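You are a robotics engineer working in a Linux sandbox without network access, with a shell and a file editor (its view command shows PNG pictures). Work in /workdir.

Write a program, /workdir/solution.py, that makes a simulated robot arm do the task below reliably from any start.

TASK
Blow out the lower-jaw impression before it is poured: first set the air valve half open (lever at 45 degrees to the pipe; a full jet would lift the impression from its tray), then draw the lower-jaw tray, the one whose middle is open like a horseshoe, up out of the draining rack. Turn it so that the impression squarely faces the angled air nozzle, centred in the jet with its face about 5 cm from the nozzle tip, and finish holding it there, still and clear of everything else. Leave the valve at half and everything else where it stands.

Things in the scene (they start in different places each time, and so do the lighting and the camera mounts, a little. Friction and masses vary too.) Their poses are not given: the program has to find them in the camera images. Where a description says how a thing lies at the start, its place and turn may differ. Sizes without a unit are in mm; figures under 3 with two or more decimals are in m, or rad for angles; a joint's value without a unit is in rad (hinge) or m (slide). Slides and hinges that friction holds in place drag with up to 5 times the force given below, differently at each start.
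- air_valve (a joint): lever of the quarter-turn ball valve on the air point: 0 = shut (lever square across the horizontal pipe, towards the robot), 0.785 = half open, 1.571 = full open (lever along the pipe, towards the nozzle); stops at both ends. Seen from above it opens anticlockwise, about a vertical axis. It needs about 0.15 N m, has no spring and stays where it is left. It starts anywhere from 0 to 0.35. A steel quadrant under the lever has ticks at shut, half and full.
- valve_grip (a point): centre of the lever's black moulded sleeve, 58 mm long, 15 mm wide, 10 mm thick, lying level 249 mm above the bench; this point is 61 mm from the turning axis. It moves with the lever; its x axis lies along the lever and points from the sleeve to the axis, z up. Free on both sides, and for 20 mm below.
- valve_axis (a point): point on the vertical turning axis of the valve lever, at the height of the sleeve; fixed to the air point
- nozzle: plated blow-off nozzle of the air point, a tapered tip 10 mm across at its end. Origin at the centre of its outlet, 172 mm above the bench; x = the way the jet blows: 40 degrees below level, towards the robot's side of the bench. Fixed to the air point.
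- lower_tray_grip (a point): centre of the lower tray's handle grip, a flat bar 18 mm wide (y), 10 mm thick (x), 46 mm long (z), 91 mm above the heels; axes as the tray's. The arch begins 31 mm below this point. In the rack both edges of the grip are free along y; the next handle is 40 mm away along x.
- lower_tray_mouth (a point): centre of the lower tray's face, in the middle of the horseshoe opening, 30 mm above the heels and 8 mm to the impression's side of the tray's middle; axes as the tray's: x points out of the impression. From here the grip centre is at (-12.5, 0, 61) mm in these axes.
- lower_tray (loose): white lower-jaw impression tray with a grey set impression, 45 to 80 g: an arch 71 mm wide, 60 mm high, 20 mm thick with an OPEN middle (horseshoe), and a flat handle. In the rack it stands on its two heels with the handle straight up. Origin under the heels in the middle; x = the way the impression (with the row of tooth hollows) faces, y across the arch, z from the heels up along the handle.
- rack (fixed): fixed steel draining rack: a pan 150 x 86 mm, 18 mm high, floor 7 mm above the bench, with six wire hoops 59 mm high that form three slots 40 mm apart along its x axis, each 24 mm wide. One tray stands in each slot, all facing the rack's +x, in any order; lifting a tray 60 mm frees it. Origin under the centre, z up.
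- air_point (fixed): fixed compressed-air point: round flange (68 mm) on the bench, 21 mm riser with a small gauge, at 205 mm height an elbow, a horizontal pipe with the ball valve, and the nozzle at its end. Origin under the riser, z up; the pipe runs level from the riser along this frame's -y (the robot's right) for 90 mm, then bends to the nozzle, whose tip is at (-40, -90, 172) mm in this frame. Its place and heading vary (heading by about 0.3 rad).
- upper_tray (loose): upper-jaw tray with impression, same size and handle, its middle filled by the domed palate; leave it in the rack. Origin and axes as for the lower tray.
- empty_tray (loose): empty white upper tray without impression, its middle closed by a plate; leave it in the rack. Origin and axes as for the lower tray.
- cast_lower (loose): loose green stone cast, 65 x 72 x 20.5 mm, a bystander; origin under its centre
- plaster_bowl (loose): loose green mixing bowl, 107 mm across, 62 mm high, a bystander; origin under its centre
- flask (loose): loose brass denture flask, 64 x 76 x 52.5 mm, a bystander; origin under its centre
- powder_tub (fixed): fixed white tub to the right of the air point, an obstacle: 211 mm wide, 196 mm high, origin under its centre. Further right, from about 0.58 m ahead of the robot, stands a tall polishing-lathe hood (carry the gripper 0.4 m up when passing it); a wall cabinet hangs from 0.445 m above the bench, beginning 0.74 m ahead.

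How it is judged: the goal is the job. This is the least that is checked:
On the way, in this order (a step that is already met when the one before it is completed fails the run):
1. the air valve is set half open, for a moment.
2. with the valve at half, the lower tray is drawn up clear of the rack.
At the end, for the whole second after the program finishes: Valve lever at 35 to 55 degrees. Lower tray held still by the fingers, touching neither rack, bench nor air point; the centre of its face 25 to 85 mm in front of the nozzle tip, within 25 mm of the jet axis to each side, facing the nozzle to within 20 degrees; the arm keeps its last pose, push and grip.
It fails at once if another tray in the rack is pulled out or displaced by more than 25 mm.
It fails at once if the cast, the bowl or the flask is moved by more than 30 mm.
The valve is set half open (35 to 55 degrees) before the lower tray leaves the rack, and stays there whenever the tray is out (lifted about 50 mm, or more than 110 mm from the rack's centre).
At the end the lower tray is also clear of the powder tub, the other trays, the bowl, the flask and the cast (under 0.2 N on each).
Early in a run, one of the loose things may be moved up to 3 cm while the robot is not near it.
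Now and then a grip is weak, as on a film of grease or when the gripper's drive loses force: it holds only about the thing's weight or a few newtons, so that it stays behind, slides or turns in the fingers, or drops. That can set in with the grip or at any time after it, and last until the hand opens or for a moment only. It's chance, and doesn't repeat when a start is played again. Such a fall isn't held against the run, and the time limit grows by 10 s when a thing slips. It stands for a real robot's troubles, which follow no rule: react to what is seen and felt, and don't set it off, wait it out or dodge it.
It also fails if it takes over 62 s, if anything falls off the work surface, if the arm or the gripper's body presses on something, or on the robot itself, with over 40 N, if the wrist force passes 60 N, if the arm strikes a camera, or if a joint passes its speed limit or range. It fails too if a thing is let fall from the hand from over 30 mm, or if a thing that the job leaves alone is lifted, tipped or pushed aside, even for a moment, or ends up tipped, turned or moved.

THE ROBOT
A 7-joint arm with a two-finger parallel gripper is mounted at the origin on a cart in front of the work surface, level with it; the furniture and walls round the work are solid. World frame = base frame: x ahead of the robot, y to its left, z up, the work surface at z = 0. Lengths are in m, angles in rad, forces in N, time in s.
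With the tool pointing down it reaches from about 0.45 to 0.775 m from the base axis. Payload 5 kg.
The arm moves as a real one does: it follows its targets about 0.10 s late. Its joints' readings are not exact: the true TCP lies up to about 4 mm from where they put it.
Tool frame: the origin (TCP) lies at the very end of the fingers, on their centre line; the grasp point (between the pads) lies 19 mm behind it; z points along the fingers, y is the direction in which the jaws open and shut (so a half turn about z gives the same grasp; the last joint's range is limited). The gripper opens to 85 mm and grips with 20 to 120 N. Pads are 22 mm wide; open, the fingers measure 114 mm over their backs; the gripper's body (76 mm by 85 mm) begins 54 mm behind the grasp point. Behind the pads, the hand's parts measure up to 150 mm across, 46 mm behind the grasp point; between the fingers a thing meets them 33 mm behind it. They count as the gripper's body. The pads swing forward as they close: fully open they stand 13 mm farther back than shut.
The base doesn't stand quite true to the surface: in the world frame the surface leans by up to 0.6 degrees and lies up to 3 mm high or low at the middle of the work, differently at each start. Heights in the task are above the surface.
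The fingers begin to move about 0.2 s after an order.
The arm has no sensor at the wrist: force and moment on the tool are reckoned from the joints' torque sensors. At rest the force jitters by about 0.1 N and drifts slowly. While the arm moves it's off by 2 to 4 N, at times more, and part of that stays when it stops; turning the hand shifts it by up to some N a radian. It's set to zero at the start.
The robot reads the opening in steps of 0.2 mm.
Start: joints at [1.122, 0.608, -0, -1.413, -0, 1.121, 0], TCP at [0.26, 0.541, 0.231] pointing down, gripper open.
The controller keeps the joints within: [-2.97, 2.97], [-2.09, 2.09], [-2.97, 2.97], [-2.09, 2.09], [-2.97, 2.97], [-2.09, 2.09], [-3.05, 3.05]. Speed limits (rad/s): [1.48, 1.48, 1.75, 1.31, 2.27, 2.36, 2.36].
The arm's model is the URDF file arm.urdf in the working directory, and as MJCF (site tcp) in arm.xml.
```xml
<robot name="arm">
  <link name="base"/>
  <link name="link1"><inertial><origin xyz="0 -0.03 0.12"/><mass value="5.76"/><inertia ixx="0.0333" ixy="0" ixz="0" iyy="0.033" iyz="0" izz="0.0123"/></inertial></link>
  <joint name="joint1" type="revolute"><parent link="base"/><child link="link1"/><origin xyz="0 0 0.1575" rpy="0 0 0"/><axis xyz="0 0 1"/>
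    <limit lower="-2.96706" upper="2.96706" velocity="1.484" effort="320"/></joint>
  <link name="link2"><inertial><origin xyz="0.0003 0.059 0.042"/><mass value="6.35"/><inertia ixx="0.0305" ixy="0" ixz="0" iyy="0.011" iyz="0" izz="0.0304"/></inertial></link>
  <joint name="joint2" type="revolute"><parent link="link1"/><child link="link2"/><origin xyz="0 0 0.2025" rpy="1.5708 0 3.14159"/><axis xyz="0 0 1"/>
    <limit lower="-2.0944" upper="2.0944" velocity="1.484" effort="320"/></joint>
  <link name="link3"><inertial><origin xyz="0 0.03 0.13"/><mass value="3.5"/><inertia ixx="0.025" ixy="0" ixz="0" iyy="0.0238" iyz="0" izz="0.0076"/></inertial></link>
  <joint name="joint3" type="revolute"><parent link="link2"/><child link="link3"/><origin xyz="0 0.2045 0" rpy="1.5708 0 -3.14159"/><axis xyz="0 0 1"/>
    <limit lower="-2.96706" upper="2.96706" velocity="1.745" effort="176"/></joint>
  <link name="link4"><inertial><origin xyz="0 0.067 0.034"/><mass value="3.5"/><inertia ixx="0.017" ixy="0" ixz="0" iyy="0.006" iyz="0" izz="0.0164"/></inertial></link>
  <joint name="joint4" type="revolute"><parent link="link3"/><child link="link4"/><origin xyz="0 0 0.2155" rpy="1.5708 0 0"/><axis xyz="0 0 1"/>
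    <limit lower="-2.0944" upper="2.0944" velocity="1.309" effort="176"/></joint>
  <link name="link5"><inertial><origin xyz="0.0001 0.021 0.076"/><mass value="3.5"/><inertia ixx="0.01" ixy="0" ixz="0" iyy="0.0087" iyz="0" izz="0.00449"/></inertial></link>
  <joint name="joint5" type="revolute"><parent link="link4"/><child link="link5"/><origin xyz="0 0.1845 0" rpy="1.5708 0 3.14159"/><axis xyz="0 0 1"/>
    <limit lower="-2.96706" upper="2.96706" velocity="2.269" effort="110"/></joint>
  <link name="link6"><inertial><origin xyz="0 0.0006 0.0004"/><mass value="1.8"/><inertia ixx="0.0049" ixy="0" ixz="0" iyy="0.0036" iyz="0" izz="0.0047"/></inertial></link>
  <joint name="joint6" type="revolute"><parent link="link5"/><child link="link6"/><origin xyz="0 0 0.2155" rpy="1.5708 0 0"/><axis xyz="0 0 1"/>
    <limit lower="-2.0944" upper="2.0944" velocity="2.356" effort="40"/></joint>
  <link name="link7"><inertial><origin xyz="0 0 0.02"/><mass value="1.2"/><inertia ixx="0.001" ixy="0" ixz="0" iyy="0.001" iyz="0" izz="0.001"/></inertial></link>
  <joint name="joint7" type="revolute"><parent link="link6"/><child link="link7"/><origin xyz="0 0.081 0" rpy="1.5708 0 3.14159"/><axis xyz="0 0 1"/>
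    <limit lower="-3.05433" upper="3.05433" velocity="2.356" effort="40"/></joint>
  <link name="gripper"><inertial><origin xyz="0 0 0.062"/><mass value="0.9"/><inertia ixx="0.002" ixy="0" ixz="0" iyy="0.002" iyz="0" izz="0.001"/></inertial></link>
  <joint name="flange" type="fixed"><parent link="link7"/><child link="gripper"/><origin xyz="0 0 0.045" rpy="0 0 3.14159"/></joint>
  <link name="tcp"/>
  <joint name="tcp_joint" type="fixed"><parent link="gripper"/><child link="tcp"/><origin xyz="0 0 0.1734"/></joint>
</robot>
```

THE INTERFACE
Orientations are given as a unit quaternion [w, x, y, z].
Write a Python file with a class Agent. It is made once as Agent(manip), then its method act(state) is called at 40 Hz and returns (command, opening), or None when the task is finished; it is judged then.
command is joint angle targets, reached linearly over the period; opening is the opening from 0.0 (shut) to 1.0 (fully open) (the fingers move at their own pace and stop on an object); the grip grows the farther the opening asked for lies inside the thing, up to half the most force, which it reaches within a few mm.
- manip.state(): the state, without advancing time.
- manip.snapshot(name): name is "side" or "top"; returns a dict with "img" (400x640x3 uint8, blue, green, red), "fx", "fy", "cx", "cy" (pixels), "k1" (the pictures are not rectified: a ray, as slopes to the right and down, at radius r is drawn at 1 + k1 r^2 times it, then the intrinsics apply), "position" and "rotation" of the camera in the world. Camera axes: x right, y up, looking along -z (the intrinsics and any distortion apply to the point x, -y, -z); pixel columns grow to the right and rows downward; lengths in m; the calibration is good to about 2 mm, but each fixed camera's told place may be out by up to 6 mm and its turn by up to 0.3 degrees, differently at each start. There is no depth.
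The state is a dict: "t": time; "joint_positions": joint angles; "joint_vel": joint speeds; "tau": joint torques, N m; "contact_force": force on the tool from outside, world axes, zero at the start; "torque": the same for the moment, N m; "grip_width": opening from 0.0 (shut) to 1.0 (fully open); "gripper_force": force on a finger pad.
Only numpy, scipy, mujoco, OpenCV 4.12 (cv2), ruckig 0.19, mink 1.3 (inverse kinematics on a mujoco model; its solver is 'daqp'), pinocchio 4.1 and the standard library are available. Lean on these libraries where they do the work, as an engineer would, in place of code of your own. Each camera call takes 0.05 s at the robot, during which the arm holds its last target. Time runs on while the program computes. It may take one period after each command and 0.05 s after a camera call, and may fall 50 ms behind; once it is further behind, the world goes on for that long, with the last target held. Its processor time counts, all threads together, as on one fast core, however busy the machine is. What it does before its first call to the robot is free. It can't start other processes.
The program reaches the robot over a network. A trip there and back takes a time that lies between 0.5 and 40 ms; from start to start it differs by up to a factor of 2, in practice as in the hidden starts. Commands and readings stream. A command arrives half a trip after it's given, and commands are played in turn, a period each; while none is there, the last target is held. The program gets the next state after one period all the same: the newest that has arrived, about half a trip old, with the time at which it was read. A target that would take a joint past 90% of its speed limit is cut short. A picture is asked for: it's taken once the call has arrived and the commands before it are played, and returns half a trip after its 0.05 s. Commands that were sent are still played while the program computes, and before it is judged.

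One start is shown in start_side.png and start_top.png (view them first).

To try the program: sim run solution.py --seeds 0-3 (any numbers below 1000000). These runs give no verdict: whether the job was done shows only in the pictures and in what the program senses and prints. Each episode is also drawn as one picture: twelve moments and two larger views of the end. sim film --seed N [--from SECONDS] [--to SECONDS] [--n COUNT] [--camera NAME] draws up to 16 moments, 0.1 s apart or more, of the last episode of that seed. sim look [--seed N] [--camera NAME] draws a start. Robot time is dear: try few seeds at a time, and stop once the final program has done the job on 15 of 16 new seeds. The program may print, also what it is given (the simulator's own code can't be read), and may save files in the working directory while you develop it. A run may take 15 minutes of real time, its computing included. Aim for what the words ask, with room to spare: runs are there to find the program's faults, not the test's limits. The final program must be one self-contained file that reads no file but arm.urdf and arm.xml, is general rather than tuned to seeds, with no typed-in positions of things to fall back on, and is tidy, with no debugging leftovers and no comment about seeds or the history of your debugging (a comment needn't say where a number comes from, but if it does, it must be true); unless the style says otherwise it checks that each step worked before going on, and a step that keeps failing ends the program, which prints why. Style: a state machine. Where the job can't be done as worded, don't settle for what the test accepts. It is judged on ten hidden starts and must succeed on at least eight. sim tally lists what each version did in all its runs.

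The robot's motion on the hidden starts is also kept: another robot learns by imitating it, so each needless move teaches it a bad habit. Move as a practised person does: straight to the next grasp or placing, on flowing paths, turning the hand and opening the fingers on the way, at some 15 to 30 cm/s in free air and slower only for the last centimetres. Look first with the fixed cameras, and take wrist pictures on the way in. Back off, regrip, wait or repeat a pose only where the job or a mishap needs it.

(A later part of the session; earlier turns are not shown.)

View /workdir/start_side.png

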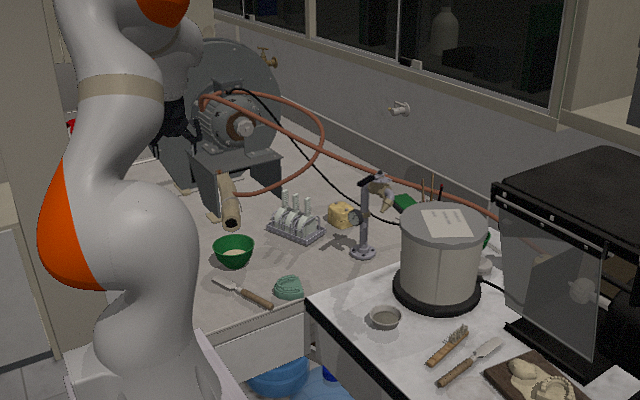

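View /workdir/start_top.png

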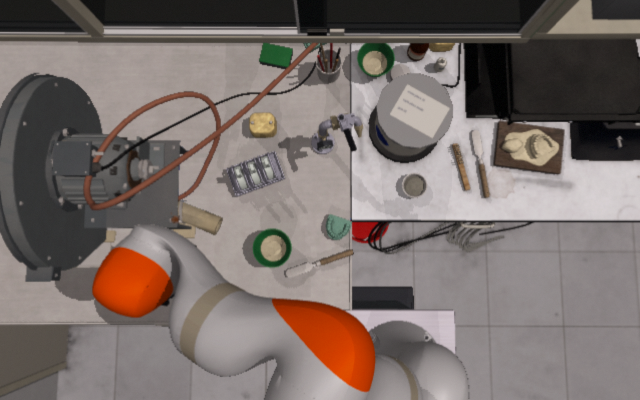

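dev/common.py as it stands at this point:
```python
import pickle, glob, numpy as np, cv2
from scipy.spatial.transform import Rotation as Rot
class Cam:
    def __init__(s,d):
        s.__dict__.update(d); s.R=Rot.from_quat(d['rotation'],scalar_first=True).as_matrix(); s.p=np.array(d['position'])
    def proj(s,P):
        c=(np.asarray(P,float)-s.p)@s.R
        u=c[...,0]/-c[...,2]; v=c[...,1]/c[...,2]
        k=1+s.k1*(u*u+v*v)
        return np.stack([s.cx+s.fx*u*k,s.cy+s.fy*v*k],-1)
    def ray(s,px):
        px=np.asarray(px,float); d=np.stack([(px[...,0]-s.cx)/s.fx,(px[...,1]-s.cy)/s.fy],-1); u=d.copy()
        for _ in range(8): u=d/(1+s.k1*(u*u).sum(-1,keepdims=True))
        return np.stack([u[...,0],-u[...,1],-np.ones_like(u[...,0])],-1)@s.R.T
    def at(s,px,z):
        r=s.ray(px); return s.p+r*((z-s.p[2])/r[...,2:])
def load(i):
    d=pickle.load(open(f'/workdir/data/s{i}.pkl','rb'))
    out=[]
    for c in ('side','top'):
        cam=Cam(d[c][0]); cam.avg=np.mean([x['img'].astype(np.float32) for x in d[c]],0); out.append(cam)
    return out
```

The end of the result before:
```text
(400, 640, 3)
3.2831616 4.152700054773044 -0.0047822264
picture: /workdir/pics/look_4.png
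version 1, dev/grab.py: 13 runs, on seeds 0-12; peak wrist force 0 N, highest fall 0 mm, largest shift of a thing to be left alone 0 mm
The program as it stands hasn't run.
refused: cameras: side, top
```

```bash
cd /workdir/dev; python -c "
import mujoco;print(mujoco.mj_multiRay.__doc__)"; python - <<'E'
from common import *
S=[];T=[]
for i in (0,4,8,11):
    s,t=load(i)
    # flange centres read off the top montage
    c={0:(243,190),4:(234,192),8:(207,195),11:(252,248)}[i]
    u,v=t.proj([.62,.22,.1]).astype(int)
    P=t.at(np.array([u-100,v-80])+np.array(c)/2.4,.008);print(P)
    for cam,L,w,h,f,d in((s,S,60,110,8,[0,-.04,.125]),(t,T,60,60,8,[-.03,-.045,.2])):
        u,v=cam.proj(P+d).astype(int)
        im=cam.avg[v-h//2:v-h//2+h,u-w//2:u+w//2]
        im=im/np.percentile(im,99)*250
        L.append(np.clip(cv2.resize(im.astype(np.float32),None,fx=f,fy=f,interpolation=cv2.INTER_CUBIC),0,255).astype(np.uint8))
cv2.imwrite('/tmp/a.png',np.vstack([np.hstack(S),np.hstack(T)]))
E
```

View /tmp/a.png

```text
mj_multiRay(m: mujoco._structs.MjModel, d: mujoco._structs.MjData, pnt: typing.Annotated[numpy.typing.NDArray[numpy.float64], "[3, 1]"], vec: typing.Annotated[numpy.typing.NDArray[numpy.float64], "[m, 1]"], geomgroup: typing.Annotated[numpy.typing.NDArray[numpy.uint8], "[6, 1]"] | None, flg_static: bool, bodyexclude: typing.SupportsInt | typing.SupportsIndex, geomid: typing.Annotated[numpy.typing.NDArray[numpy.int32], "[m, 1]", "flags.writeable"], dist: typing.Annotated[numpy.typing.NDArray[numpy.float64], "[m, 1]", "flags.writeable"], normal: typing.Annotated[numpy.typing.NDArray[numpy.float64], "[m, 1]", "flags.writeable"] | None, nray: typing.SupportsInt | typing.SupportsIndex, cutoff: typing.SupportsFloat | typing.SupportsIndex) -> None

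Intersect multiple rays emanating from a single point, compute normals if given. Similar semantics to mj_ray, but vec, normal and dist are arrays. Geoms further than cutoff are ignored.

[0.64357824 0.21837391 0.008     ]
[0.64186977 0.2273975  0.008     ]
[0.64027033 0.26193148 0.008     ]
[0.57436775 0.20668989 0.008     ]
```

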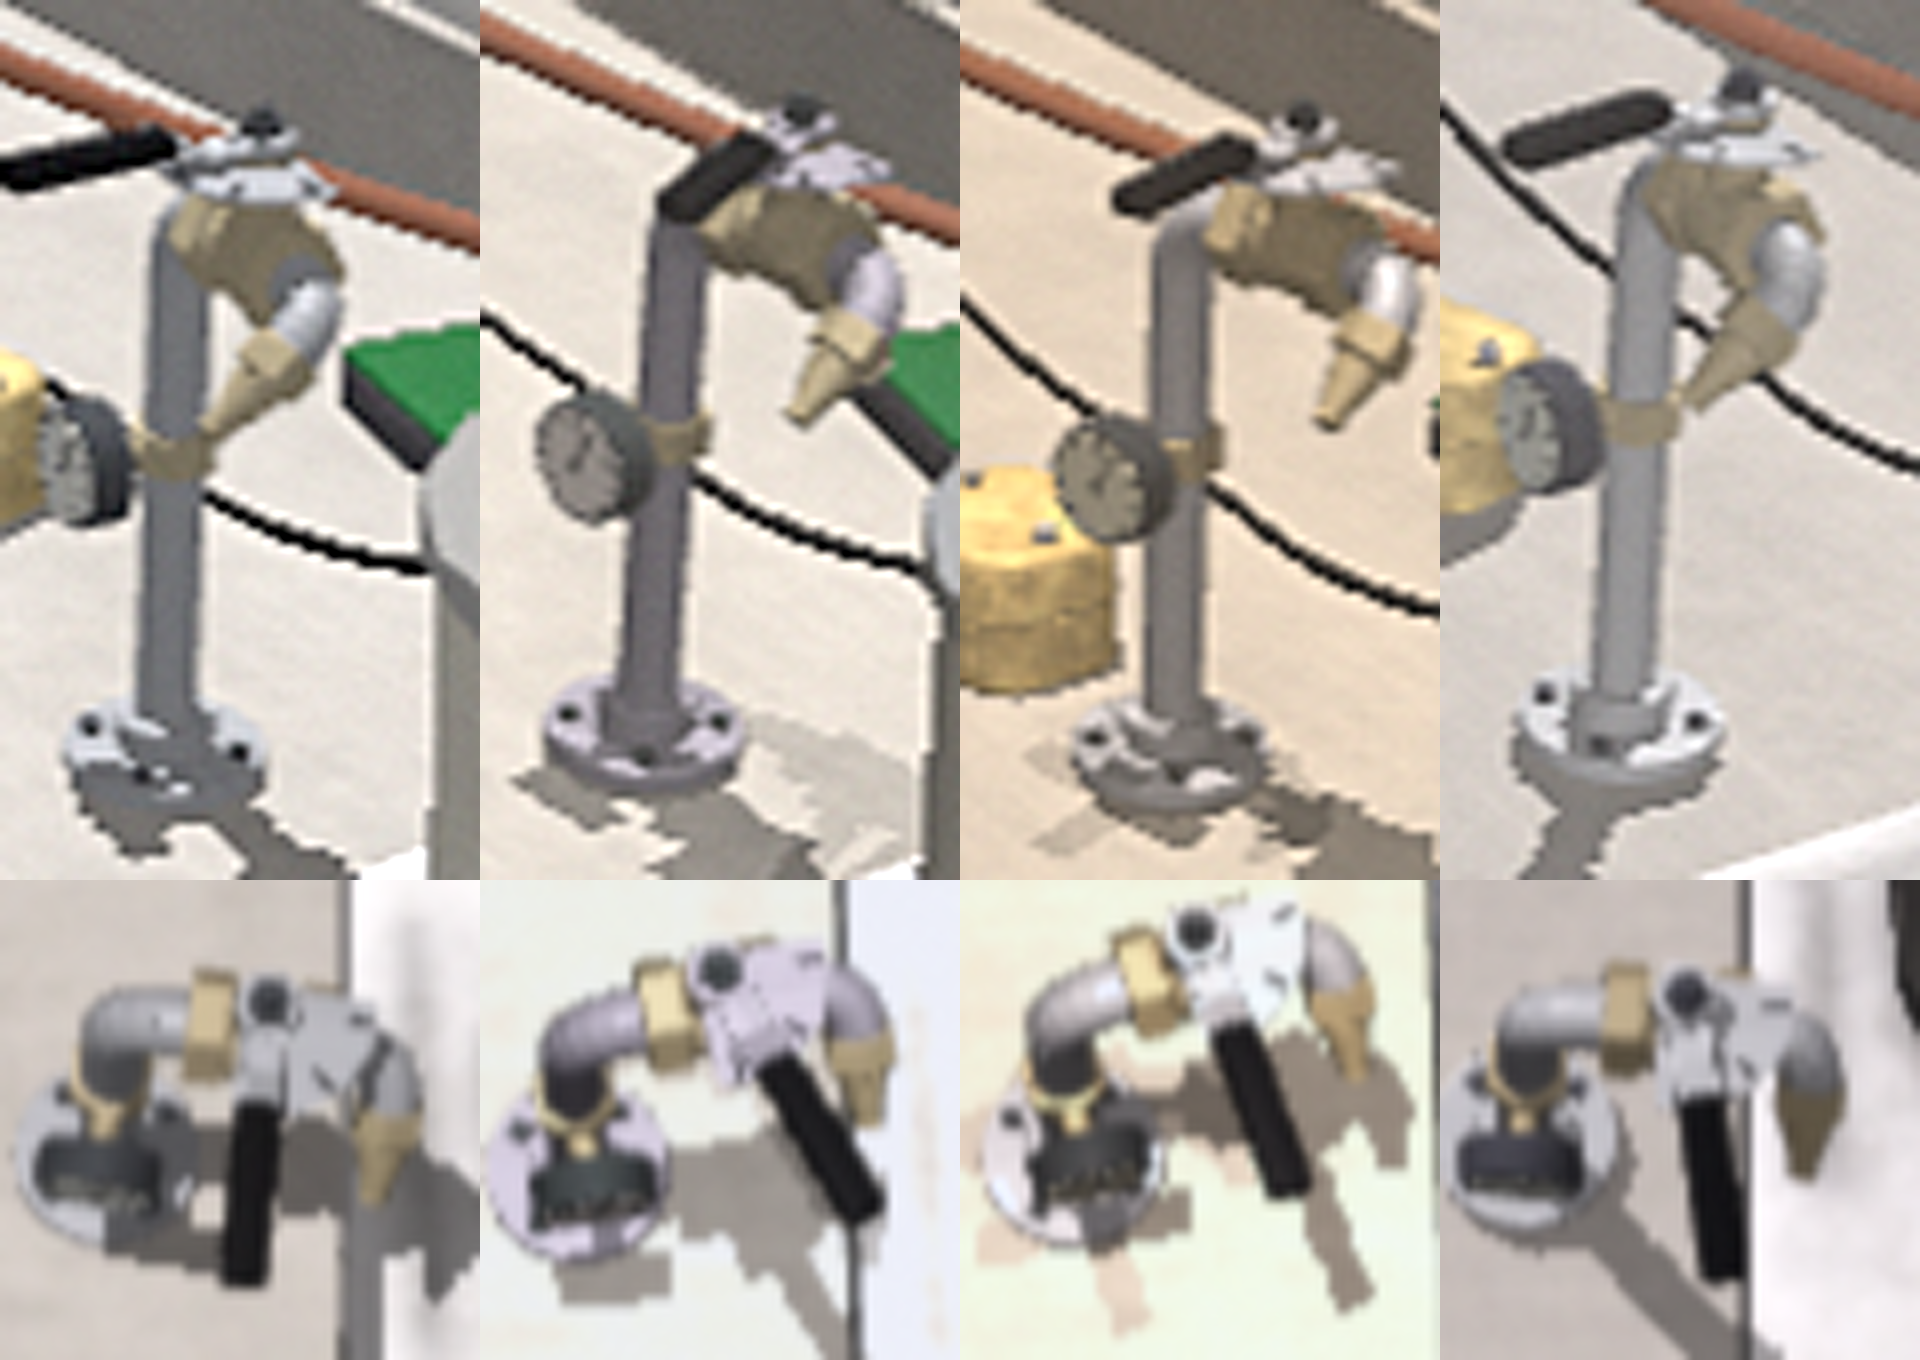

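```bash
cd /workdir/dev; cat > vis.py <<'E'
import numpy as np, cv2, mujoco, time
from common import *
MM=1e-3
def nums(v): return ' '.join(f'{x*MM:.5f}' for x in np.ravel(v))
MATS=['steel','brass','black','dark','dial','tray','plate','wire']
def rod(m,a,b,r,kind='cylinder'): return f'<geom type="{kind}" user="{MATS.index(m)}" fromto="{nums([a,b])}" size="{r*MM}"/>'
def box(m,c,size,e=(0,0,0)): return f'<geom type="box" user="{MATS.index(m)}" pos="{nums(c)}" size="{nums(np.divide(size,2))}" euler="{e[0]} {e[1]} {e[2]}"/>'
def tube(m,pts,r): return ''.join(rod(m,a,b,r,'capsule') for a,b in zip(pts,pts[1:]))
PLANAR='<joint type="slide" axis="1 0 0"/><joint type="slide" axis="0 1 0"/><joint axis="0 0 1"/>'
JET=np.array([-np.cos(np.radians(40)),0,-np.sin(np.radians(40))]); TIP=np.array([-40,-90,172.])
AP=dict(fh=7,bh=18,br=15,er=6,gz=112,gx0=25,gx1=42,gr=21,cz=112,cr=13,ay=50,v0=24,v1=76,vr=15,hr=16,hw=11,qz=232,qr=36,nz=258,nr=6,n1=21,n2=33,nnr=11.5,b1=76,pr=9.5,lz=246)
def air_point(p):
    g=type('P',(),p)
    s=rod('steel',(0,0,0),(0,0,g.fh),34)+rod('steel',(0,0,0),(0,0,g.bh),g.br)
    s+=tube('steel',[(0,0,10),(0,0,205-3*g.er),(0,-g.er,205-g.er),(0,-3*g.er,205)],10.5)
    s+=tube('steel',[(0,-20,205),(0,-g.b1,205),TIP-46*JET+(0,3,0),TIP-36*JET],g.pr)
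    s+=rod('brass',(0,0,g.cz-6),(0,0,g.cz+6),g.cr)+rod('brass',(0,0,g.gz),(-g.gx0,0,g.gz),5)
    s+=rod('dark',(-g.gx0,0,g.gz),(-g.gx1,0,g.gz),g.gr)+rod('dial',(-g.gx0,0,g.gz),(-g.gx1-.3,0,g.gz),g.gr-3)
    s+=rod('brass',(0,-g.v0,205),(0,-g.v1,205),g.vr)+rod('brass',(0,-g.v0,205),(0,-g.v0-g.hw,205),g.hr)+rod('brass',(0,-g.v1,205),(0,-g.v1+g.hw,205),g.hr)
    s+=rod('brass',(0,-g.ay,205),(0,-g.ay,g.lz-3),8)
    s+=rod('brass',TIP,TIP-g.n1/2*JET,6)+rod('brass',TIP-g.n1/2*JET,TIP-g.n1*JET,8.5)+rod('brass',TIP-g.n1*JET,TIP-g.n2*JET,g.nnr)
    for a in (0,30,60,90):
        c,n=np.cos(np.radians(a)),np.sin(np.radians(a))
        s+=box('steel',(-g.qr/2*c,-g.ay-g.qr/2*n,g.qz),(g.qr,18,2),(0,0,a))
    l=box('black',(-61,0,249),(58,15,10))+box('steel',(-16,0,g.lz),(34,13,3))+rod('steel',(0,0,g.lz-1.5),(0,0,g.lz+1.5),10)+rod('dark',(0,0,g.lz),(0,0,g.nz),g.nr)
    return f'<body name="air">{PLANAR}{s}<body name="lever" pos="{nums((0,-g.ay,0))}"><joint axis="0 0 1"/>{l}</body></body>',''
def build(part):
    body,asset=part
    m=mujoco.MjModel.from_xml_string(f'<mujoco><size nuser_geom="1"/><default><geom contype="0" conaffinity="0"/></default><asset>{asset}</asset><worldbody>{body}</worldbody></mujoco>')
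    return m,mujoco.MjData(m)
def cast(m,d,origin,rays):
    n=len(rays); gid=np.empty(n,np.int32); dist=np.empty(n); nor=np.empty(3*n)
    mujoco.mj_multiRay(m,d,origin,rays.ravel(),None,True,-1,gid,dist,nor,n,10.)
    return gid,dist,nor.reshape(-1,3)
class View:
    """window of a picture round a model"""
    def __init__(s,cam,img,pts,margin=5,ss=2,blur=.5):
        s.cam=cam; s.ss=ss; s.blur=blur
        uv=cam.proj(pts); s.lo=np.floor(uv.min(0)-margin).astype(int); s.hi=np.ceil(uv.max(0)+margin).astype(int)
        s.img=img[s.lo[1]:s.hi[1],s.lo[0]:s.hi[0]].astype(np.float32); s.h,s.w=s.img.shape[:2]
        u,v=np.meshgrid((np.arange(s.w*ss)+.5)/ss-.5+s.lo[0],(np.arange(s.h*ss)+.5)/ss-.5+s.lo[1])
        s.px=np.stack([u,v],-1).reshape(-1,2); s.shift=np.zeros(2)
    def down(s,a):
        a=a.reshape(s.h*s.ss,s.w*s.ss,-1).astype(np.float32)
        a=a.reshape(s.h,s.ss,s.w,s.ss,-1).mean((1,3))
        return cv2.GaussianBlur(a,(0,0),s.blur).reshape(s.h,s.w,-1)
    def render(s,m,d):
        r=s.cam.ray(s.px-s.shift); r/=np.linalg.norm(r,axis=1,keepdims=True)
        gid,dist,nor=cast(m,d,s.cam.p,r); hit=gid>=0
        s.gid,s.X,s.nor,s.dist=gid,s.cam.p+r*dist[:,None],nor,dist
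        mat=np.where(hit,m.geom_user[gid,0],-1)
        sh=np.c_[np.ones(len(r)),nor[:,0],nor[:,1],np.maximum(nor[:,2],0)]
        ms=np.unique(m.geom_user[:,0])
        B=s.down(np.hstack([(mat==k)[:,None]*sh for k in ms]+[hit[:,None]]))
        return B[...,:-1],B[...,-1:]
    def paint(s,B,cov):
        free=(cov[...,0]<.05).astype(np.float32)
        bg=(cv2.GaussianBlur(s.img*free[...,None],(0,0),1.)+1e-3*cv2.GaussianBlur(s.img*free[...,None],(0,0),4.))/(cv2.GaussianBlur(free,(0,0),1.)+1e-3*cv2.GaussianBlur(free,(0,0),4.)+1e-12)[...,None]
        s.bg=bg
        use=cov[...,0]>.02; A=B[use]; y=(s.img-(1-cov)*bg)[use]
        w=np.ones(len(A))
        for _ in range(2):
            Aw=A*w[:,None]; s.C=np.linalg.solve(Aw.T@A+.02*np.eye(A.shape[1]),Aw.T@y)
            w=1/(1+((y-A@s.C)**2).mean(1)/15**2)
        return s.synth(B,cov)
    def synth(s,B,cov): return (B@s.C+(1-cov)*s.bg).astype(np.float32)
def corners(m,d):
    sg=np.array([[a,b,c] for a in(-1,1) for b in(-1,1) for c in(-1,1)])
    loc=m.geom_aabb[:,None,:3]+sg*m.geom_aabb[:,None,3:]
    return (d.geom_xpos[:,None]+np.einsum('gij,gkj->gki',d.geom_xmat.reshape(-1,3,3),loc)).reshape(-1,3)
def pose(m,d,q): d.qpos[:]=q; mujoco.mj_kinematics(m,d); mujoco.mj_comPos(m,d)
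def fit(m,d,views,q,q0,sig,shsig,iters=10,verbose=False):
    q=np.array(q,float); n=len(q); N=n+2*len(views)
    moves=np.zeros((m.nbody,n),bool)
    for b in range(1,m.nbody): moves[b]=moves[m.body_parentid[b]]|(m.jnt_bodyid==b)
    for it in range(iters):
        pose(m,d,q); H=np.zeros((N,N)); g=np.zeros(N); cost=0
        for k,v in enumerate(views):
            B,cov=v.render(m,d); S=v.paint(B,cov); v.S=S
            use=cov[...,0]>.05
            # nearest surface round each pixel
            D=np.where(v.gid>=0,v.dist,9).reshape(v.h*v.ss,-1); idx=np.arange(D.size).reshape(D.shape)
            rr,cc=np.nonzero(use); o=np.arange(-v.ss//2-1,v.ss+v.ss//2+1)
            R=np.clip(rr[:,None,None]*v.ss+o[:,None],0,D.shape[0]-1); C=np.clip(cc[:,None,None]*v.ss+o,0,D.shape[1]-1)
            I=idx[R,C].reshape(len(rr),-1); I=I[np.arange(len(I)),D.ravel()[I].argmin(1)]
            X=v.X[I]; vel=np.where((m.jnt_type==2)[None,:,None],d.xaxis[None],np.cross(d.xaxis[None],X[:,None]-d.xanchor[None]))*moves[m.geom_bodyid[v.gid[I]]][...,None]
            c=X.mean(0); P=(v.cam.proj(c+1e-3*np.eye(3))-v.cam.proj(c))*1e3
            flow=np.zeros((len(X),N,2)); flow[:,:n]=vel@P; flow[:,n+2*k,0]=1; flow[:,n+2*k+1,1]=1
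            M=(S+v.img)/2
            gr=np.stack([cv2.Sobel(M,-1,1,0,ksize=1,scale=.5),cv2.Sobel(M,-1,0,1,ksize=1,scale=.5)],-1)[use]
            J=-np.einsum('pcu,pnu->pcn',gr,flow); r=(v.img-S)[use]
            e=(r**2).mean(1)/15**2; w=1/(1+e)/15**2/3; cost+=np.log1p(e).mean()
            Jw=(J*w[:,None,None]).reshape(-1,N); H+=Jw.T@J.reshape(-1,N); g+=Jw.T@r.ravel()
        W=1/np.r_[sig,np.repeat(shsig,2)]**2
        dx=np.linalg.solve(H+np.diag(W),g+W*np.r_[q0-q,np.ravel([-v.shift for v in views])])
        q+=dx[:n]
        for k,v in enumerate(views): v.shift=v.shift+dx[n+2*k:n+2*k+2]
        if verbose: print(it,round(cost,3),q.round(4),[v.shift.round(2) for v in views])
    pose(m,d,q)
    return q,cost
def show(views,f=6):
    L=[]
    for v in views:
        g=250/np.percentile(v.img,99)
        L.append(np.clip(cv2.resize(np.hstack([v.img,v.S])*g,None,fx=f,fy=f,interpolation=cv2.INTER_CUBIC),0,255).astype(np.uint8))
    return L
def tile(L,n):
    h=max(a.shape[0] for a in L); w=max(a.shape[1] for a in L)
    L=[cv2.copyMakeBorder(a,0,h-a.shape[0],0,w-a.shape[1],0) for a in L]; L+=[L[0]*0]*(-len(L)%n)
    return np.vstack([np.hstack(L[k:k+n]) for k in range(0,len(L),n)])
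def plan_view(cam,img,z,step=.0025):
    x=np.arange(.35,.8,step); y=np.arange(-.1,.6,step)
    G=np.stack(np.meshgrid(x,y,[z],indexing='ij'),-1)[:,:,0]
    return cv2.remap(img,cam.proj(G).astype(np.float32),None,cv2.INTER_LINEAR),G
def bar_kernel(length,width,rim,a,step=.0025):
    n=int((np.hypot(length,width)/2+rim)/step)+1; x,y=np.mgrid[-n:n+1,-n:n+1]*step
    out=np.maximum(abs(x*np.cos(a)+y*np.sin(a))-length/2,abs(y*np.cos(a)-x*np.sin(a))-width/2)
    i=np.clip(.5-out/step,0,1); o=np.clip(.5-(out-rim)/step,0,1)-i
    return (i/i.sum()-o/o.sum()).astype(np.float32)
def best_bar(F,G,l,w,rim,angles):
    R=np.array([cv2.filter2D(F,-1,bar_kernel(l,w,rim,a)) for a in angles]); k,i,j=np.unravel_index(R.argmax(),R.shape)
    return G[i,j],angles[k],R.max()
def find_lever(s,t):
    F=[]
    for c in(s,t):
        g=c.avg.max(2); im,G=plan_view(c,g/np.median(g),.249); F.append(im)
    F=-np.log(np.maximum(F[0]*.6,F[1])+.1)
    return best_bar(F,G,.058,.015,.008,np.radians(np.arange(-30,60,5)))
def find_rack(t):
    g=np.log(t.avg.mean(2)+10); e=np.minimum(np.hypot(cv2.Sobel(g,-1,1,0,ksize=1),cv2.Sobel(g,-1,0,1,ksize=1)),.12)
    F,G=plan_view(t,e,.018)
    return best_bar(F,G,.155,.091,.015,np.radians(np.arange(-180,0,4)))
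E
cat > t1.py <<'E'
from vis import *
m,d=build(air_point(AP)); L=[]; out={}
for i in range(13):
    s,t=load(i); P,a,sc=find_lever(s,t); print(i,P.round(3),round(a,2),round(sc,2),find_rack(t))
    ax=P[:2]+.061*np.array([np.cos(a),np.sin(a)]); best=None
    for lev in (0,.12,.24,.36):
        h=a-lev; q=np.r_[ax+.05*np.array([-np.sin(h),np.cos(h)]),h,lev]; pose(m,d,q)
        V=[View(c,c.avg,corners(m,d),6) for c in(s,t)]
        t0=time.time();q,c=fit(m,d,V,q,q,[.05,.05,.5,.5],[1.5,1.5],8)
        print('  ',q.round(3),round(c,3),[v.shift.round(2) for v in V],round(time.time()-t0,2))
        if best is None or c<best[0]: best=c,q,V
    out[i]=best[1],[v.shift for v in best[2]]
    if i in(0,4,8): L+=show(best[2],5)
pickle.dump(out,open('air.pkl','wb'))
cv2.imwrite('/tmp/a.png',tile(L[::2]+L[1::2],3))
E
export OMP_NUM_THREADS=1; python t1.py
```

View /tmp/a.png

```text
0 [0.585 0.175 0.249] -0.09 0.97 (array([0.525, 0.37 , 0.018]), np.float64(-1.4660765716752369), np.float32(0.07688545))
   [ 0.649  0.218 -0.11  -0.006] 1.591 [array([-1.03,  0.23]), array([ 0.56, -0.93])] 0.46
   [ 0.652  0.217 -0.163  0.045] 1.775 [array([-0.31, -0.11]), array([ 0.24, -0.22])] 0.45
   [ 0.659  0.216 -0.32   0.212] 2.085 [array([-0.25, -0.18]), array([ 0.23, -0.16])] 0.44
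   [ 0.663  0.215 -0.388  0.28 ] 2.145 [array([-0.28, -0.11]), array([ 0.22, -0.19])] 0.44
1 [0.8   0.053 0.249] 0.0 0.37 (array([0.5075, 0.415 , 0.018 ]), np.float64(-1.0471975511965976), np.float32(0.0706645))
   [ 0.858  0.1    0.009 -0.016] 2.143 [array([0.83, 0.27]), array([-0.7 ,  0.59])] 0.51
   [ 0.864  0.099 -0.1    0.08 ] 2.289 [array([ 1.14, -0.08]), array([-0.78,  0.92])] 0.51
   [ 0.873  0.098 -0.264  0.266] 2.493 [array([1.9 , 0.44]), array([-1.54,  1.38])] 0.49
   [ 0.879  0.095 -0.442  0.441] 2.42 [array([1.8 , 0.51]), array([-1.5 ,  1.28])] 0.47
2 [0.595 0.213 0.249] 0.09 0.68 (array([0.5075, 0.3775, 0.018 ]), np.float64(-1.3962634015954636), np.float32(0.065568455))
   [0.653 0.27  0.046 0.101] 1.868 [array([-0.66, -0.71]), array([ 0.64, -0.41])] 0.44
   [ 0.656  0.27  -0.007  0.156] 1.916 [array([-0.75, -0.7 ]), array([ 0.69, -0.48])] 0.42
   [ 0.659  0.27  -0.067  0.215] 1.982 [array([-0.35, -0.61]), array([ 0.43, -0.15])] 0.42
   [ 0.666  0.267 -0.216  0.346] 2.425 [array([-0.19, -0.41]), array([ 0.26, -0.06])] 0.42
3 [0.565 0.253 0.249] 0.26 0.79 (array([0.4925, 0.365 , 0.018 ]), np.float64(-1.1868238913561442), np.float32(0.080240384))
   [0.614 0.317 0.206 0.053] 2.56 [array([0.26, 0.16]), array([-0.2 ,  0.19])] 0.51
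   [0.62  0.317 0.1   0.155] 2.485 [array([0.21, 0.19]), array([-0.18,  0.14])] 0.44
   [ 0.627  0.315 -0.047  0.262] 2.244 [array([-0.07,  0.42]), array([-0.12, -0.15])] 0.42
   [ 0.632  0.313 -0.13   0.319] 2.083 [array([-0.07,  0.52]), array([-0.15, -0.17])] 0.4
4 [0.6   0.155 0.249] 0.52 0.91 (array([0.53 , 0.385, 0.018]), np.float64(-1.3962634015954636), np.float32(0.07943595))
   [0.629 0.228 0.481 0.015] 2.125 [array([0.38, 0.38]), array([-0.37,  0.24])] 0.56
   [0.639 0.23  0.298 0.178] 1.905 [array([0.31, 0.44]), array([-0.36,  0.16])] 0.53
   [0.644 0.229 0.204 0.25 ] 1.666 [array([0.5 , 0.31]), array([-0.41,  0.35])] 0.52
   [0.646 0.229 0.167 0.283] 1.452 [array([0.58, 0.37]), array([-0.47,  0.41])] 0.49
5 [0.6   0.188 0.249] 0.17 1.08 (array([0.5275, 0.3975, 0.018 ]), np.float64(-1.3264502315156905), np.float32(0.07900384))
   [0.655 0.249 0.123 0.05 ] 2.103 [array([-0.11, -0.37]), array([ 0.2 , -0.01])] 0.48
   [0.655 0.249 0.109 0.066] 2.064 [array([-0.21, -0.45]), array([ 0.29, -0.07])] 0.47
   [0.658 0.249 0.043 0.138] 2.44 [array([-0.02, -0.4 ]), array([0.16, 0.09])] 0.42
   [ 0.667  0.248 -0.138  0.311] 2.716 [array([ 0.03, -0.23]), array([0.07, 0.08])] 0.41
6 [0.57  0.185 0.249] 0.09 0.57 (array([0.5175, 0.375 , 0.018 ]), np.float64(-1.2566370614359172), np.float32(0.07076411))
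   [ 0.622  0.242  0.141 -0.001] 1.426 [array([-0.04, -0.52]), array([0.23, 0.11])] 0.45
   [0.627 0.242 0.058 0.085] 1.681 [array([ 0.36, -0.31]), array([-0.1,  0.4])] 0.43
   [ 0.634  0.242 -0.087  0.227] 1.809 [array([0.25, 0.06]), array([-0.18,  0.21])] 0.48
   [ 0.644  0.24  -0.276  0.409] 1.956 [array([ 0.24, -0.02]), array([-0.14,  0.21])] 0.42
7 [0.505 0.158 0.249] 0.17 0.78 (array([0.5225, 0.405 , 0.018 ]), np.float64(-1.3264502315156905), np.float32(0.07268034))
   [0.56  0.216 0.084 0.071] 2.389 [array([-0.08, -0.39]), array([ 0.21, -0.  ])] 0.55
   [ 0.566  0.216 -0.025  0.165] 1.993 [array([-0.74, -0.19]), array([ 0.49, -0.63])] 0.48
   [ 0.567  0.217 -0.074  0.224] 1.875 [array([-1.03, -0.22]), array([ 0.67, -0.87])] 0.44
   [ 0.571  0.216 -0.141  0.293] 2.226 [array([-0.45, -0.41]), array([ 0.42, -0.31])] 0.44
8 [0.608 0.198 0.249] 0.35 0.62 (array([0.505, 0.405, 0.018]), np.float64(-1.117010721276371), np.float32(0.078116484))
   [ 0.652  0.263  0.288 -0.002] 2.033 [array([0.62, 0.45]), array([-0.53,  0.41])] 0.51
   [0.654 0.263 0.244 0.041] 1.821 [array([0.81, 0.02]), array([-0.47,  0.71])] 0.7
   [0.657 0.266 0.17  0.14 ] 2.16 [array([ 0.7 , -0.01]), array([-0.4 ,  0.62])] 0.48
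   [0.661 0.268 0.047 0.281] 2.272 [array([ 0.13, -0.07]), array([-0.05,  0.14])] 0.46
9 [0.605 0.193 0.249] 0.26 0.91 (array([0.54 , 0.375, 0.018]), np.float64(-1.117010721276371), np.float32(0.064234525))
   [0.65  0.256 0.23  0.017] 2.175 [array([-0.32,  0.26]), array([ 0.08, -0.33])] 0.49
   [0.658 0.257 0.06  0.168] 2.067 [array([-0.76,  0.24]), array([ 0.35, -0.71])] 0.47
   [ 0.663  0.256 -0.012  0.226] 1.955 [array([-0.44, -0.24]), array([ 0.36, -0.32])] 0.51
   [ 0.667  0.257 -0.097  0.331] 2.17 [array([-0.04, -0.31]), array([0.15, 0.04])] 0.45
10 [0.583 0.158 0.249] 0.35 0.83 (array([0.5375, 0.3725, 0.018 ]), np.float64(-1.3962634015954636), np.float32(0.07512939))
   [0.627 0.228 0.27  0.062] 1.404 [array([-0.46, -0.45]), array([ 0.46, -0.33])] 0.53
   [0.628 0.228 0.247 0.086] 1.325 [array([-0.64, -0.6 ]), array([ 0.64, -0.45])] 0.51
   [0.629 0.229 0.219 0.12 ] 1.393 [array([-0.69, -0.57]), array([ 0.66, -0.49])] 0.48
   [0.637 0.23  0.074 0.274] 1.7 [array([-0.26, -0.4 ]), array([ 0.32, -0.14])] 0.65
11 [0.518 0.155 0.249] 0.17 0.92 (array([0.4875, 0.3825, 0.018 ]), np.float64(-1.4660765716752369), np.float32(0.06946988))
   [0.574 0.213 0.07  0.058] 1.833 [array([ 0.18, -0.87]), array([0.27, 0.35])] 0.49
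   [ 0.579  0.212 -0.02   0.131] 1.573 [array([ 0.04, -0.76]), array([0.31, 0.21])] 0.47
   [ 0.581  0.212 -0.071  0.188] 1.622 [array([ 0.1 , -0.76]), array([0.27, 0.27])] 0.52
   [ 0.586  0.212 -0.165  0.293] 1.691 [array([ 0.53, -0.8 ]), array([0.04, 0.66])] 0.46
12 [0.53  0.188 0.249] 0.52 1.02 (array([0.5025, 0.41  , 0.018 ]), np.float64(-1.3962634015954636), np.float32(0.077465564))
   [0.561 0.261 0.455 0.034] 2.727 [array([-0.12, -0.06]), array([ 0.09, -0.09])] 0.52
   [0.568 0.264 0.298 0.182] 2.621 [array([-0.2 ,  0.02]), array([ 0.11, -0.2 ])] 0.54
   [0.574 0.264 0.187 0.275] 2.161 [array([-0.4 ,  0.21]), array([ 0.15, -0.41])] 0.62
   [0.575 0.265 0.152 0.326] 2.185 [array([-0.38,  0.22]), array([ 0.13, -0.39])] 0.48
```

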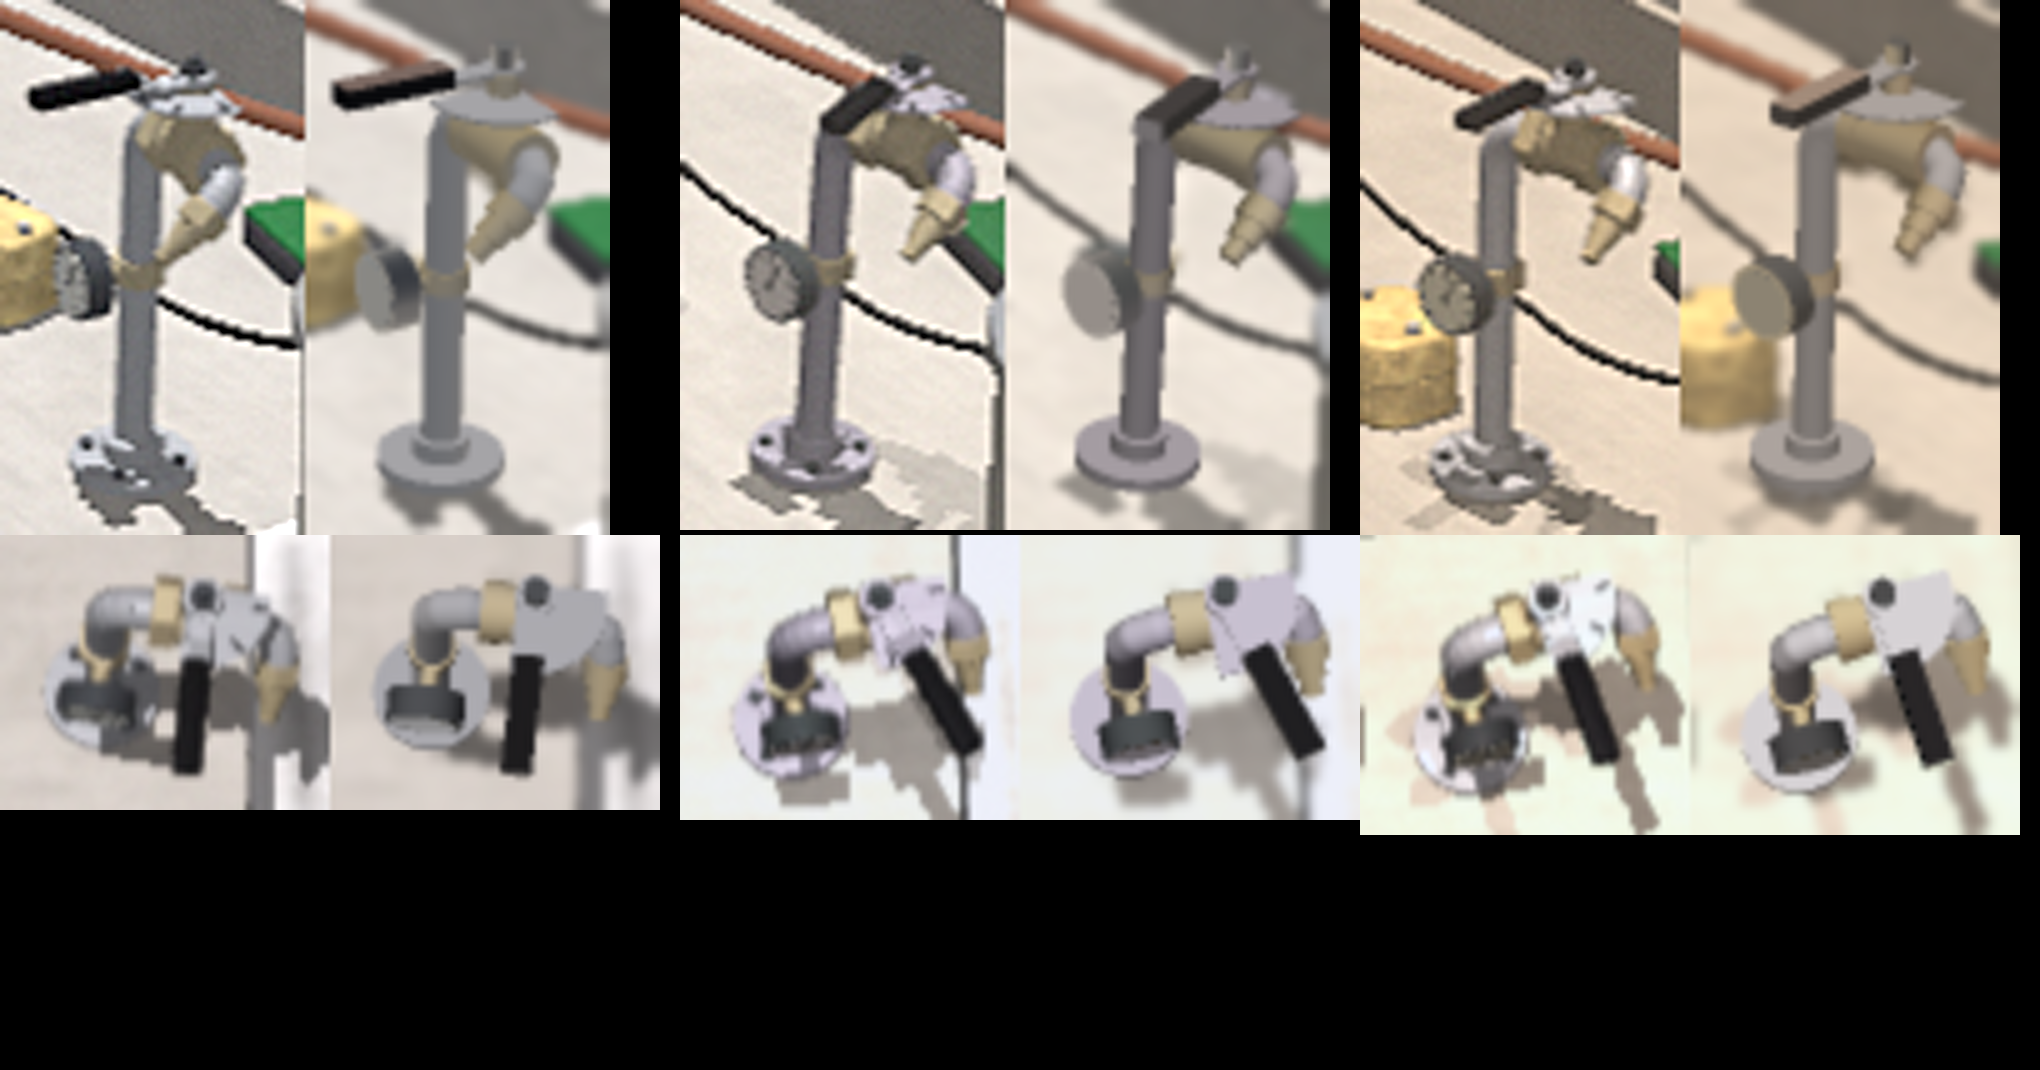

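```bash
cd /workdir/dev; python - <<'E'
import re
s=open('vis.py').read()
s=s.replace("""        free=(cov[...,0]<.05).astype(np.float32)
""","""        free=cv2.erode((cov[...,0]<.05).astype(np.float32),np.ones((2*s.gap+1,)*2,np.uint8))
        far=cv2.GaussianBlur(free,(0,0),4.)
""")
s=s.replace("s.cam=cam; s.ss=ss;","s.cam=cam; s.gap=0; s.ss=ss;")
s=s.replace("""            B,cov=v.render(m,d); S=v.paint(B,cov); v.S=S
""","""            sm=sched[it]; v.gap=int(sm>=1)
            B,cov=v.render(m,d); S=v.paint(B,cov); v.S=S
""")
s=s.replace("iters=10,verbose=False","sched=(1.5,1.5,1.5,1,1,.6,.6,.6),verbose=False").replace("range(iters)","range(len(sched))")
s=s.replace("            M=(S+v.img)/2\n","            M=cv2.GaussianBlur(S,(0,0),sm); E=cv2.GaussianBlur(v.img-S,(0,0),sm)\n").replace("r=(v.img-S)[use]","r=E[use]")
s=s.replace("e=(r**2).mean(1)/15**2; w=1/(1+e)/15**2/3; cost+=np.log1p(e).mean()","e=(r**2).mean(1)/20**2; w=1/np.sqrt(1+e)/15**2/3; cost+=np.log1p(e).sum()/100")
s=s.replace("        q+=dx[:n]","        dx*=1.5; q+=dx[:n]")
s=s.replace("l=box('black',(-61,0,249),(58,15,10))","l=box('black',(-61,0,249),(58,15,5))+box('black',(-61,0,249),(56,10,10))")
s=s.replace("    s+=rod('brass',(0,-g.ay,205)","    for a in (0,120,240): c,n=g.bo*np.cos(np.radians(a+g.ba)),g.bo*np.sin(np.radians(a+g.ba)); s+=rod('dark',(c,n,0),(c,n,g.fh+3),4)\n    s+=rod('brass',(0,-g.ay,205)")
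s=s.replace("for a in (0,120,240)","for a in (0,90,180,270)").replace("AP=dict(","AP=dict(bo=25,ba=45,")
open('vis.py','w').write(s)
E
cat > t1.py <<'E'
from vis import *
from multiprocessing import Pool
import os
cv2.setNumThreads(1)
if os.path.exists('ap.pkl'): AP.update(pickle.load(open('ap.pkl','rb')))
def go(i):
    m,d=build(air_point(AP))
    s,t=load(i); P,a,sc=find_lever(s,t); txt=f'{i} {P.round(3)} {a:.2f} {sc:.2f}\n'
    ax=P[:2]+.061*np.array([np.cos(a),np.sin(a)]); best=None
    for lev in (0,.18,.36):
        h=a-lev; q=np.r_[ax+AP['ay']*MM*np.array([-np.sin(h),np.cos(h)]),h,lev]; pose(m,d,q)
        V=[View(c,c.avg,corners(m,d),6) for c in(s,t)]
        t0=time.time();q,c=fit(m,d,V,q,q,[.05,.05,.5,.5],[1.5,1.5])
        txt+=f'   {q.round(3)} {c:.3f} {[v.shift.round(2).tolist() for v in V]} {time.time()-t0:.2f}\n'
        if best is None or c<best[0]: best=c,q,V
    return txt,(best[1],[v.shift for v in best[2]]),show(best[2],5)
R=Pool(4).map(go,range(13)); print(''.join(r[0] for r in R))
pickle.dump([r[1] for r in R],open('air.pkl','wb'))
L=sum((R[i][2] for i in (0,3,8)),[])
cv2.imwrite('/tmp/a.png',tile(L[::2]+L[1::2],3))
E
sed -i 's/np.arange(.35,.8,step)/np.arange(.35,.72,step)/' vis.py
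export OMP_NUM_THREADS=1; python t1.py
```

```text
0 [0.585 0.175 0.249] -0.09 0.97
   [ 0.648  0.217 -0.139  0.006] 14.702 [[-1.41, 0.81], [0.58, -1.4]] 0.53
   [ 0.649  0.217 -0.139  0.007] 14.667 [[-1.41, 0.81], [0.58, -1.38]] 0.49
   [ 0.649  0.217 -0.137  0.009] 14.790 [[-1.37, 0.76], [0.56, -1.32]] 0.48
1 [0.645 0.095 0.249] -0.35 0.35
   [ 0.721  0.11  -0.533  0.043] 18.986 [[-1.62, 0.52], [0.89, -1.54]] 0.56
   [ 0.723  0.108 -0.618  0.103] 18.504 [[-1.54, 0.09], [1.02, -1.33]] 0.54
   [ 0.723  0.108 -0.63   0.133] 18.354 [[-1.19, 0.17], [0.73, -1.03]] 0.50
2 [0.595 0.213 0.249] 0.09 0.68
   [0.655 0.271 0.006 0.145] 16.081 [[-1.11, -1.13], [1.05, -0.71]] 0.57
   [0.655 0.271 0.007 0.146] 15.949 [[-1.13, -1.14], [1.07, -0.7]] 0.48
   [0.655 0.271 0.007 0.145] 16.247 [[-1.14, -1.05], [1.04, -0.71]] 0.46
3 [0.565 0.253 0.249] 0.26 0.79
   [ 0.634  0.311 -0.168  0.337] 16.130 [[0.27, 0.9], [-0.48, 0.01]] 0.52
   [ 0.634  0.311 -0.172  0.345] 15.902 [[0.25, 0.87], [-0.45, 0.01]] 0.48
   [ 0.634  0.311 -0.173  0.346] 15.920 [[0.24, 0.87], [-0.45, 0.03]] 0.62
4 [0.6   0.155 0.249] 0.52 0.91
   [0.643 0.228 0.239 0.213] 19.212 [[1.0, 0.37], [-0.73, 0.74]] 0.59
   [0.646 0.229 0.179 0.274] 12.808 [[0.71, 0.28], [-0.52, 0.52]] 0.57
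   [0.646 0.229 0.18  0.273] 12.756 [[0.7, 0.3], [-0.52, 0.54]] 0.51
5 [0.6   0.188 0.249] 0.17 1.08
   [0.656 0.249 0.114 0.059] 20.832 [[-0.22, -0.97], [0.5, 0.03]] 0.51
   [0.656 0.249 0.114 0.059] 20.820 [[-0.22, -0.98], [0.51, 0.05]] 0.47
   [0.656 0.249 0.101 0.071] 21.528 [[-0.32, -0.9], [0.54, -0.04]] 0.43
6 [0.57  0.185 0.249] 0.09 0.57
   [ 0.623  0.243  0.143 -0.01 ] 11.381 [[-0.0, -2.03], [0.82, 0.52]] 0.60
   [ 0.623  0.244  0.143 -0.008] 11.423 [[-0.01, -2.0], [0.81, 0.53]] 0.47
   [ 0.637  0.245 -0.121  0.276] 18.997 [[0.0, -2.11], [0.83, 0.55]] 0.44
7 [0.505 0.158 0.249] 0.17 0.78
   [ 0.567  0.216 -0.084  0.211] 19.382 [[-1.34, -0.42], [0.92, -1.13]] 0.60
   [ 0.567  0.216 -0.085  0.212] 19.360 [[-1.35, -0.42], [0.92, -1.12]] 0.49
   [ 0.567  0.216 -0.084  0.212] 19.383 [[-1.35, -0.41], [0.92, -1.1]] 0.47
8 [0.608 0.198 0.249] 0.35 0.62
   [0.653 0.261 0.264 0.014] 16.153 [[0.85, 1.47], [-1.06, 0.36]] 0.54
   [0.653 0.261 0.264 0.012] 16.378 [[0.84, 1.44], [-1.04, 0.38]] 0.51
   [0.653 0.261 0.262 0.016] 16.280 [[0.83, 1.42], [-1.03, 0.4]] 0.49
9 [0.605 0.193 0.249] 0.26 0.91
   [ 0.657  0.257 -0.003  0.22 ] 15.361 [[-2.31, 1.5], [0.75, -2.33]] 0.56
   [ 0.657  0.257 -0.002  0.22 ] 15.285 [[-2.31, 1.51], [0.75, -2.32]] 0.57
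   [ 0.659  0.257 -0.01   0.227] 19.433 [[-1.73, 0.84], [0.68, -1.65]] 0.47
10 [0.583 0.158 0.249] 0.35 0.83
   [0.629 0.229 0.24  0.09 ] 11.869 [[-0.72, -1.08], [0.9, -0.44]] 0.57
   [0.629 0.229 0.241 0.089] 11.772 [[-0.74, -1.07], [0.91, -0.44]] 0.53
   [0.629 0.229 0.239 0.091] 11.821 [[-0.76, -1.05], [0.91, -0.44]] 0.50
11 [0.518 0.155 0.249] 0.17 0.92
   [ 0.584  0.211 -0.054  0.153] 11.954 [[1.0, -1.98], [0.27, 1.31]] 0.58
   [ 0.584  0.211 -0.055  0.154] 11.909 [[0.98, -1.96], [0.28, 1.31]] 0.55
   [ 0.584  0.211 -0.056  0.156] 11.770 [[0.97, -1.97], [0.28, 1.32]] 0.50
12 [0.53  0.188 0.249] 0.52 1.02
   [0.576 0.263 0.144 0.288] 20.585 [[-1.16, 0.22], [0.57, -1.12]] 0.57
   [0.576 0.263 0.142 0.289] 20.584 [[-1.19, 0.22], [0.6, -1.13]] 0.52
   [0.576 0.263 0.143 0.289] 20.601 [[-1.2, 0.24], [0.6, -1.12]] 0.48
```

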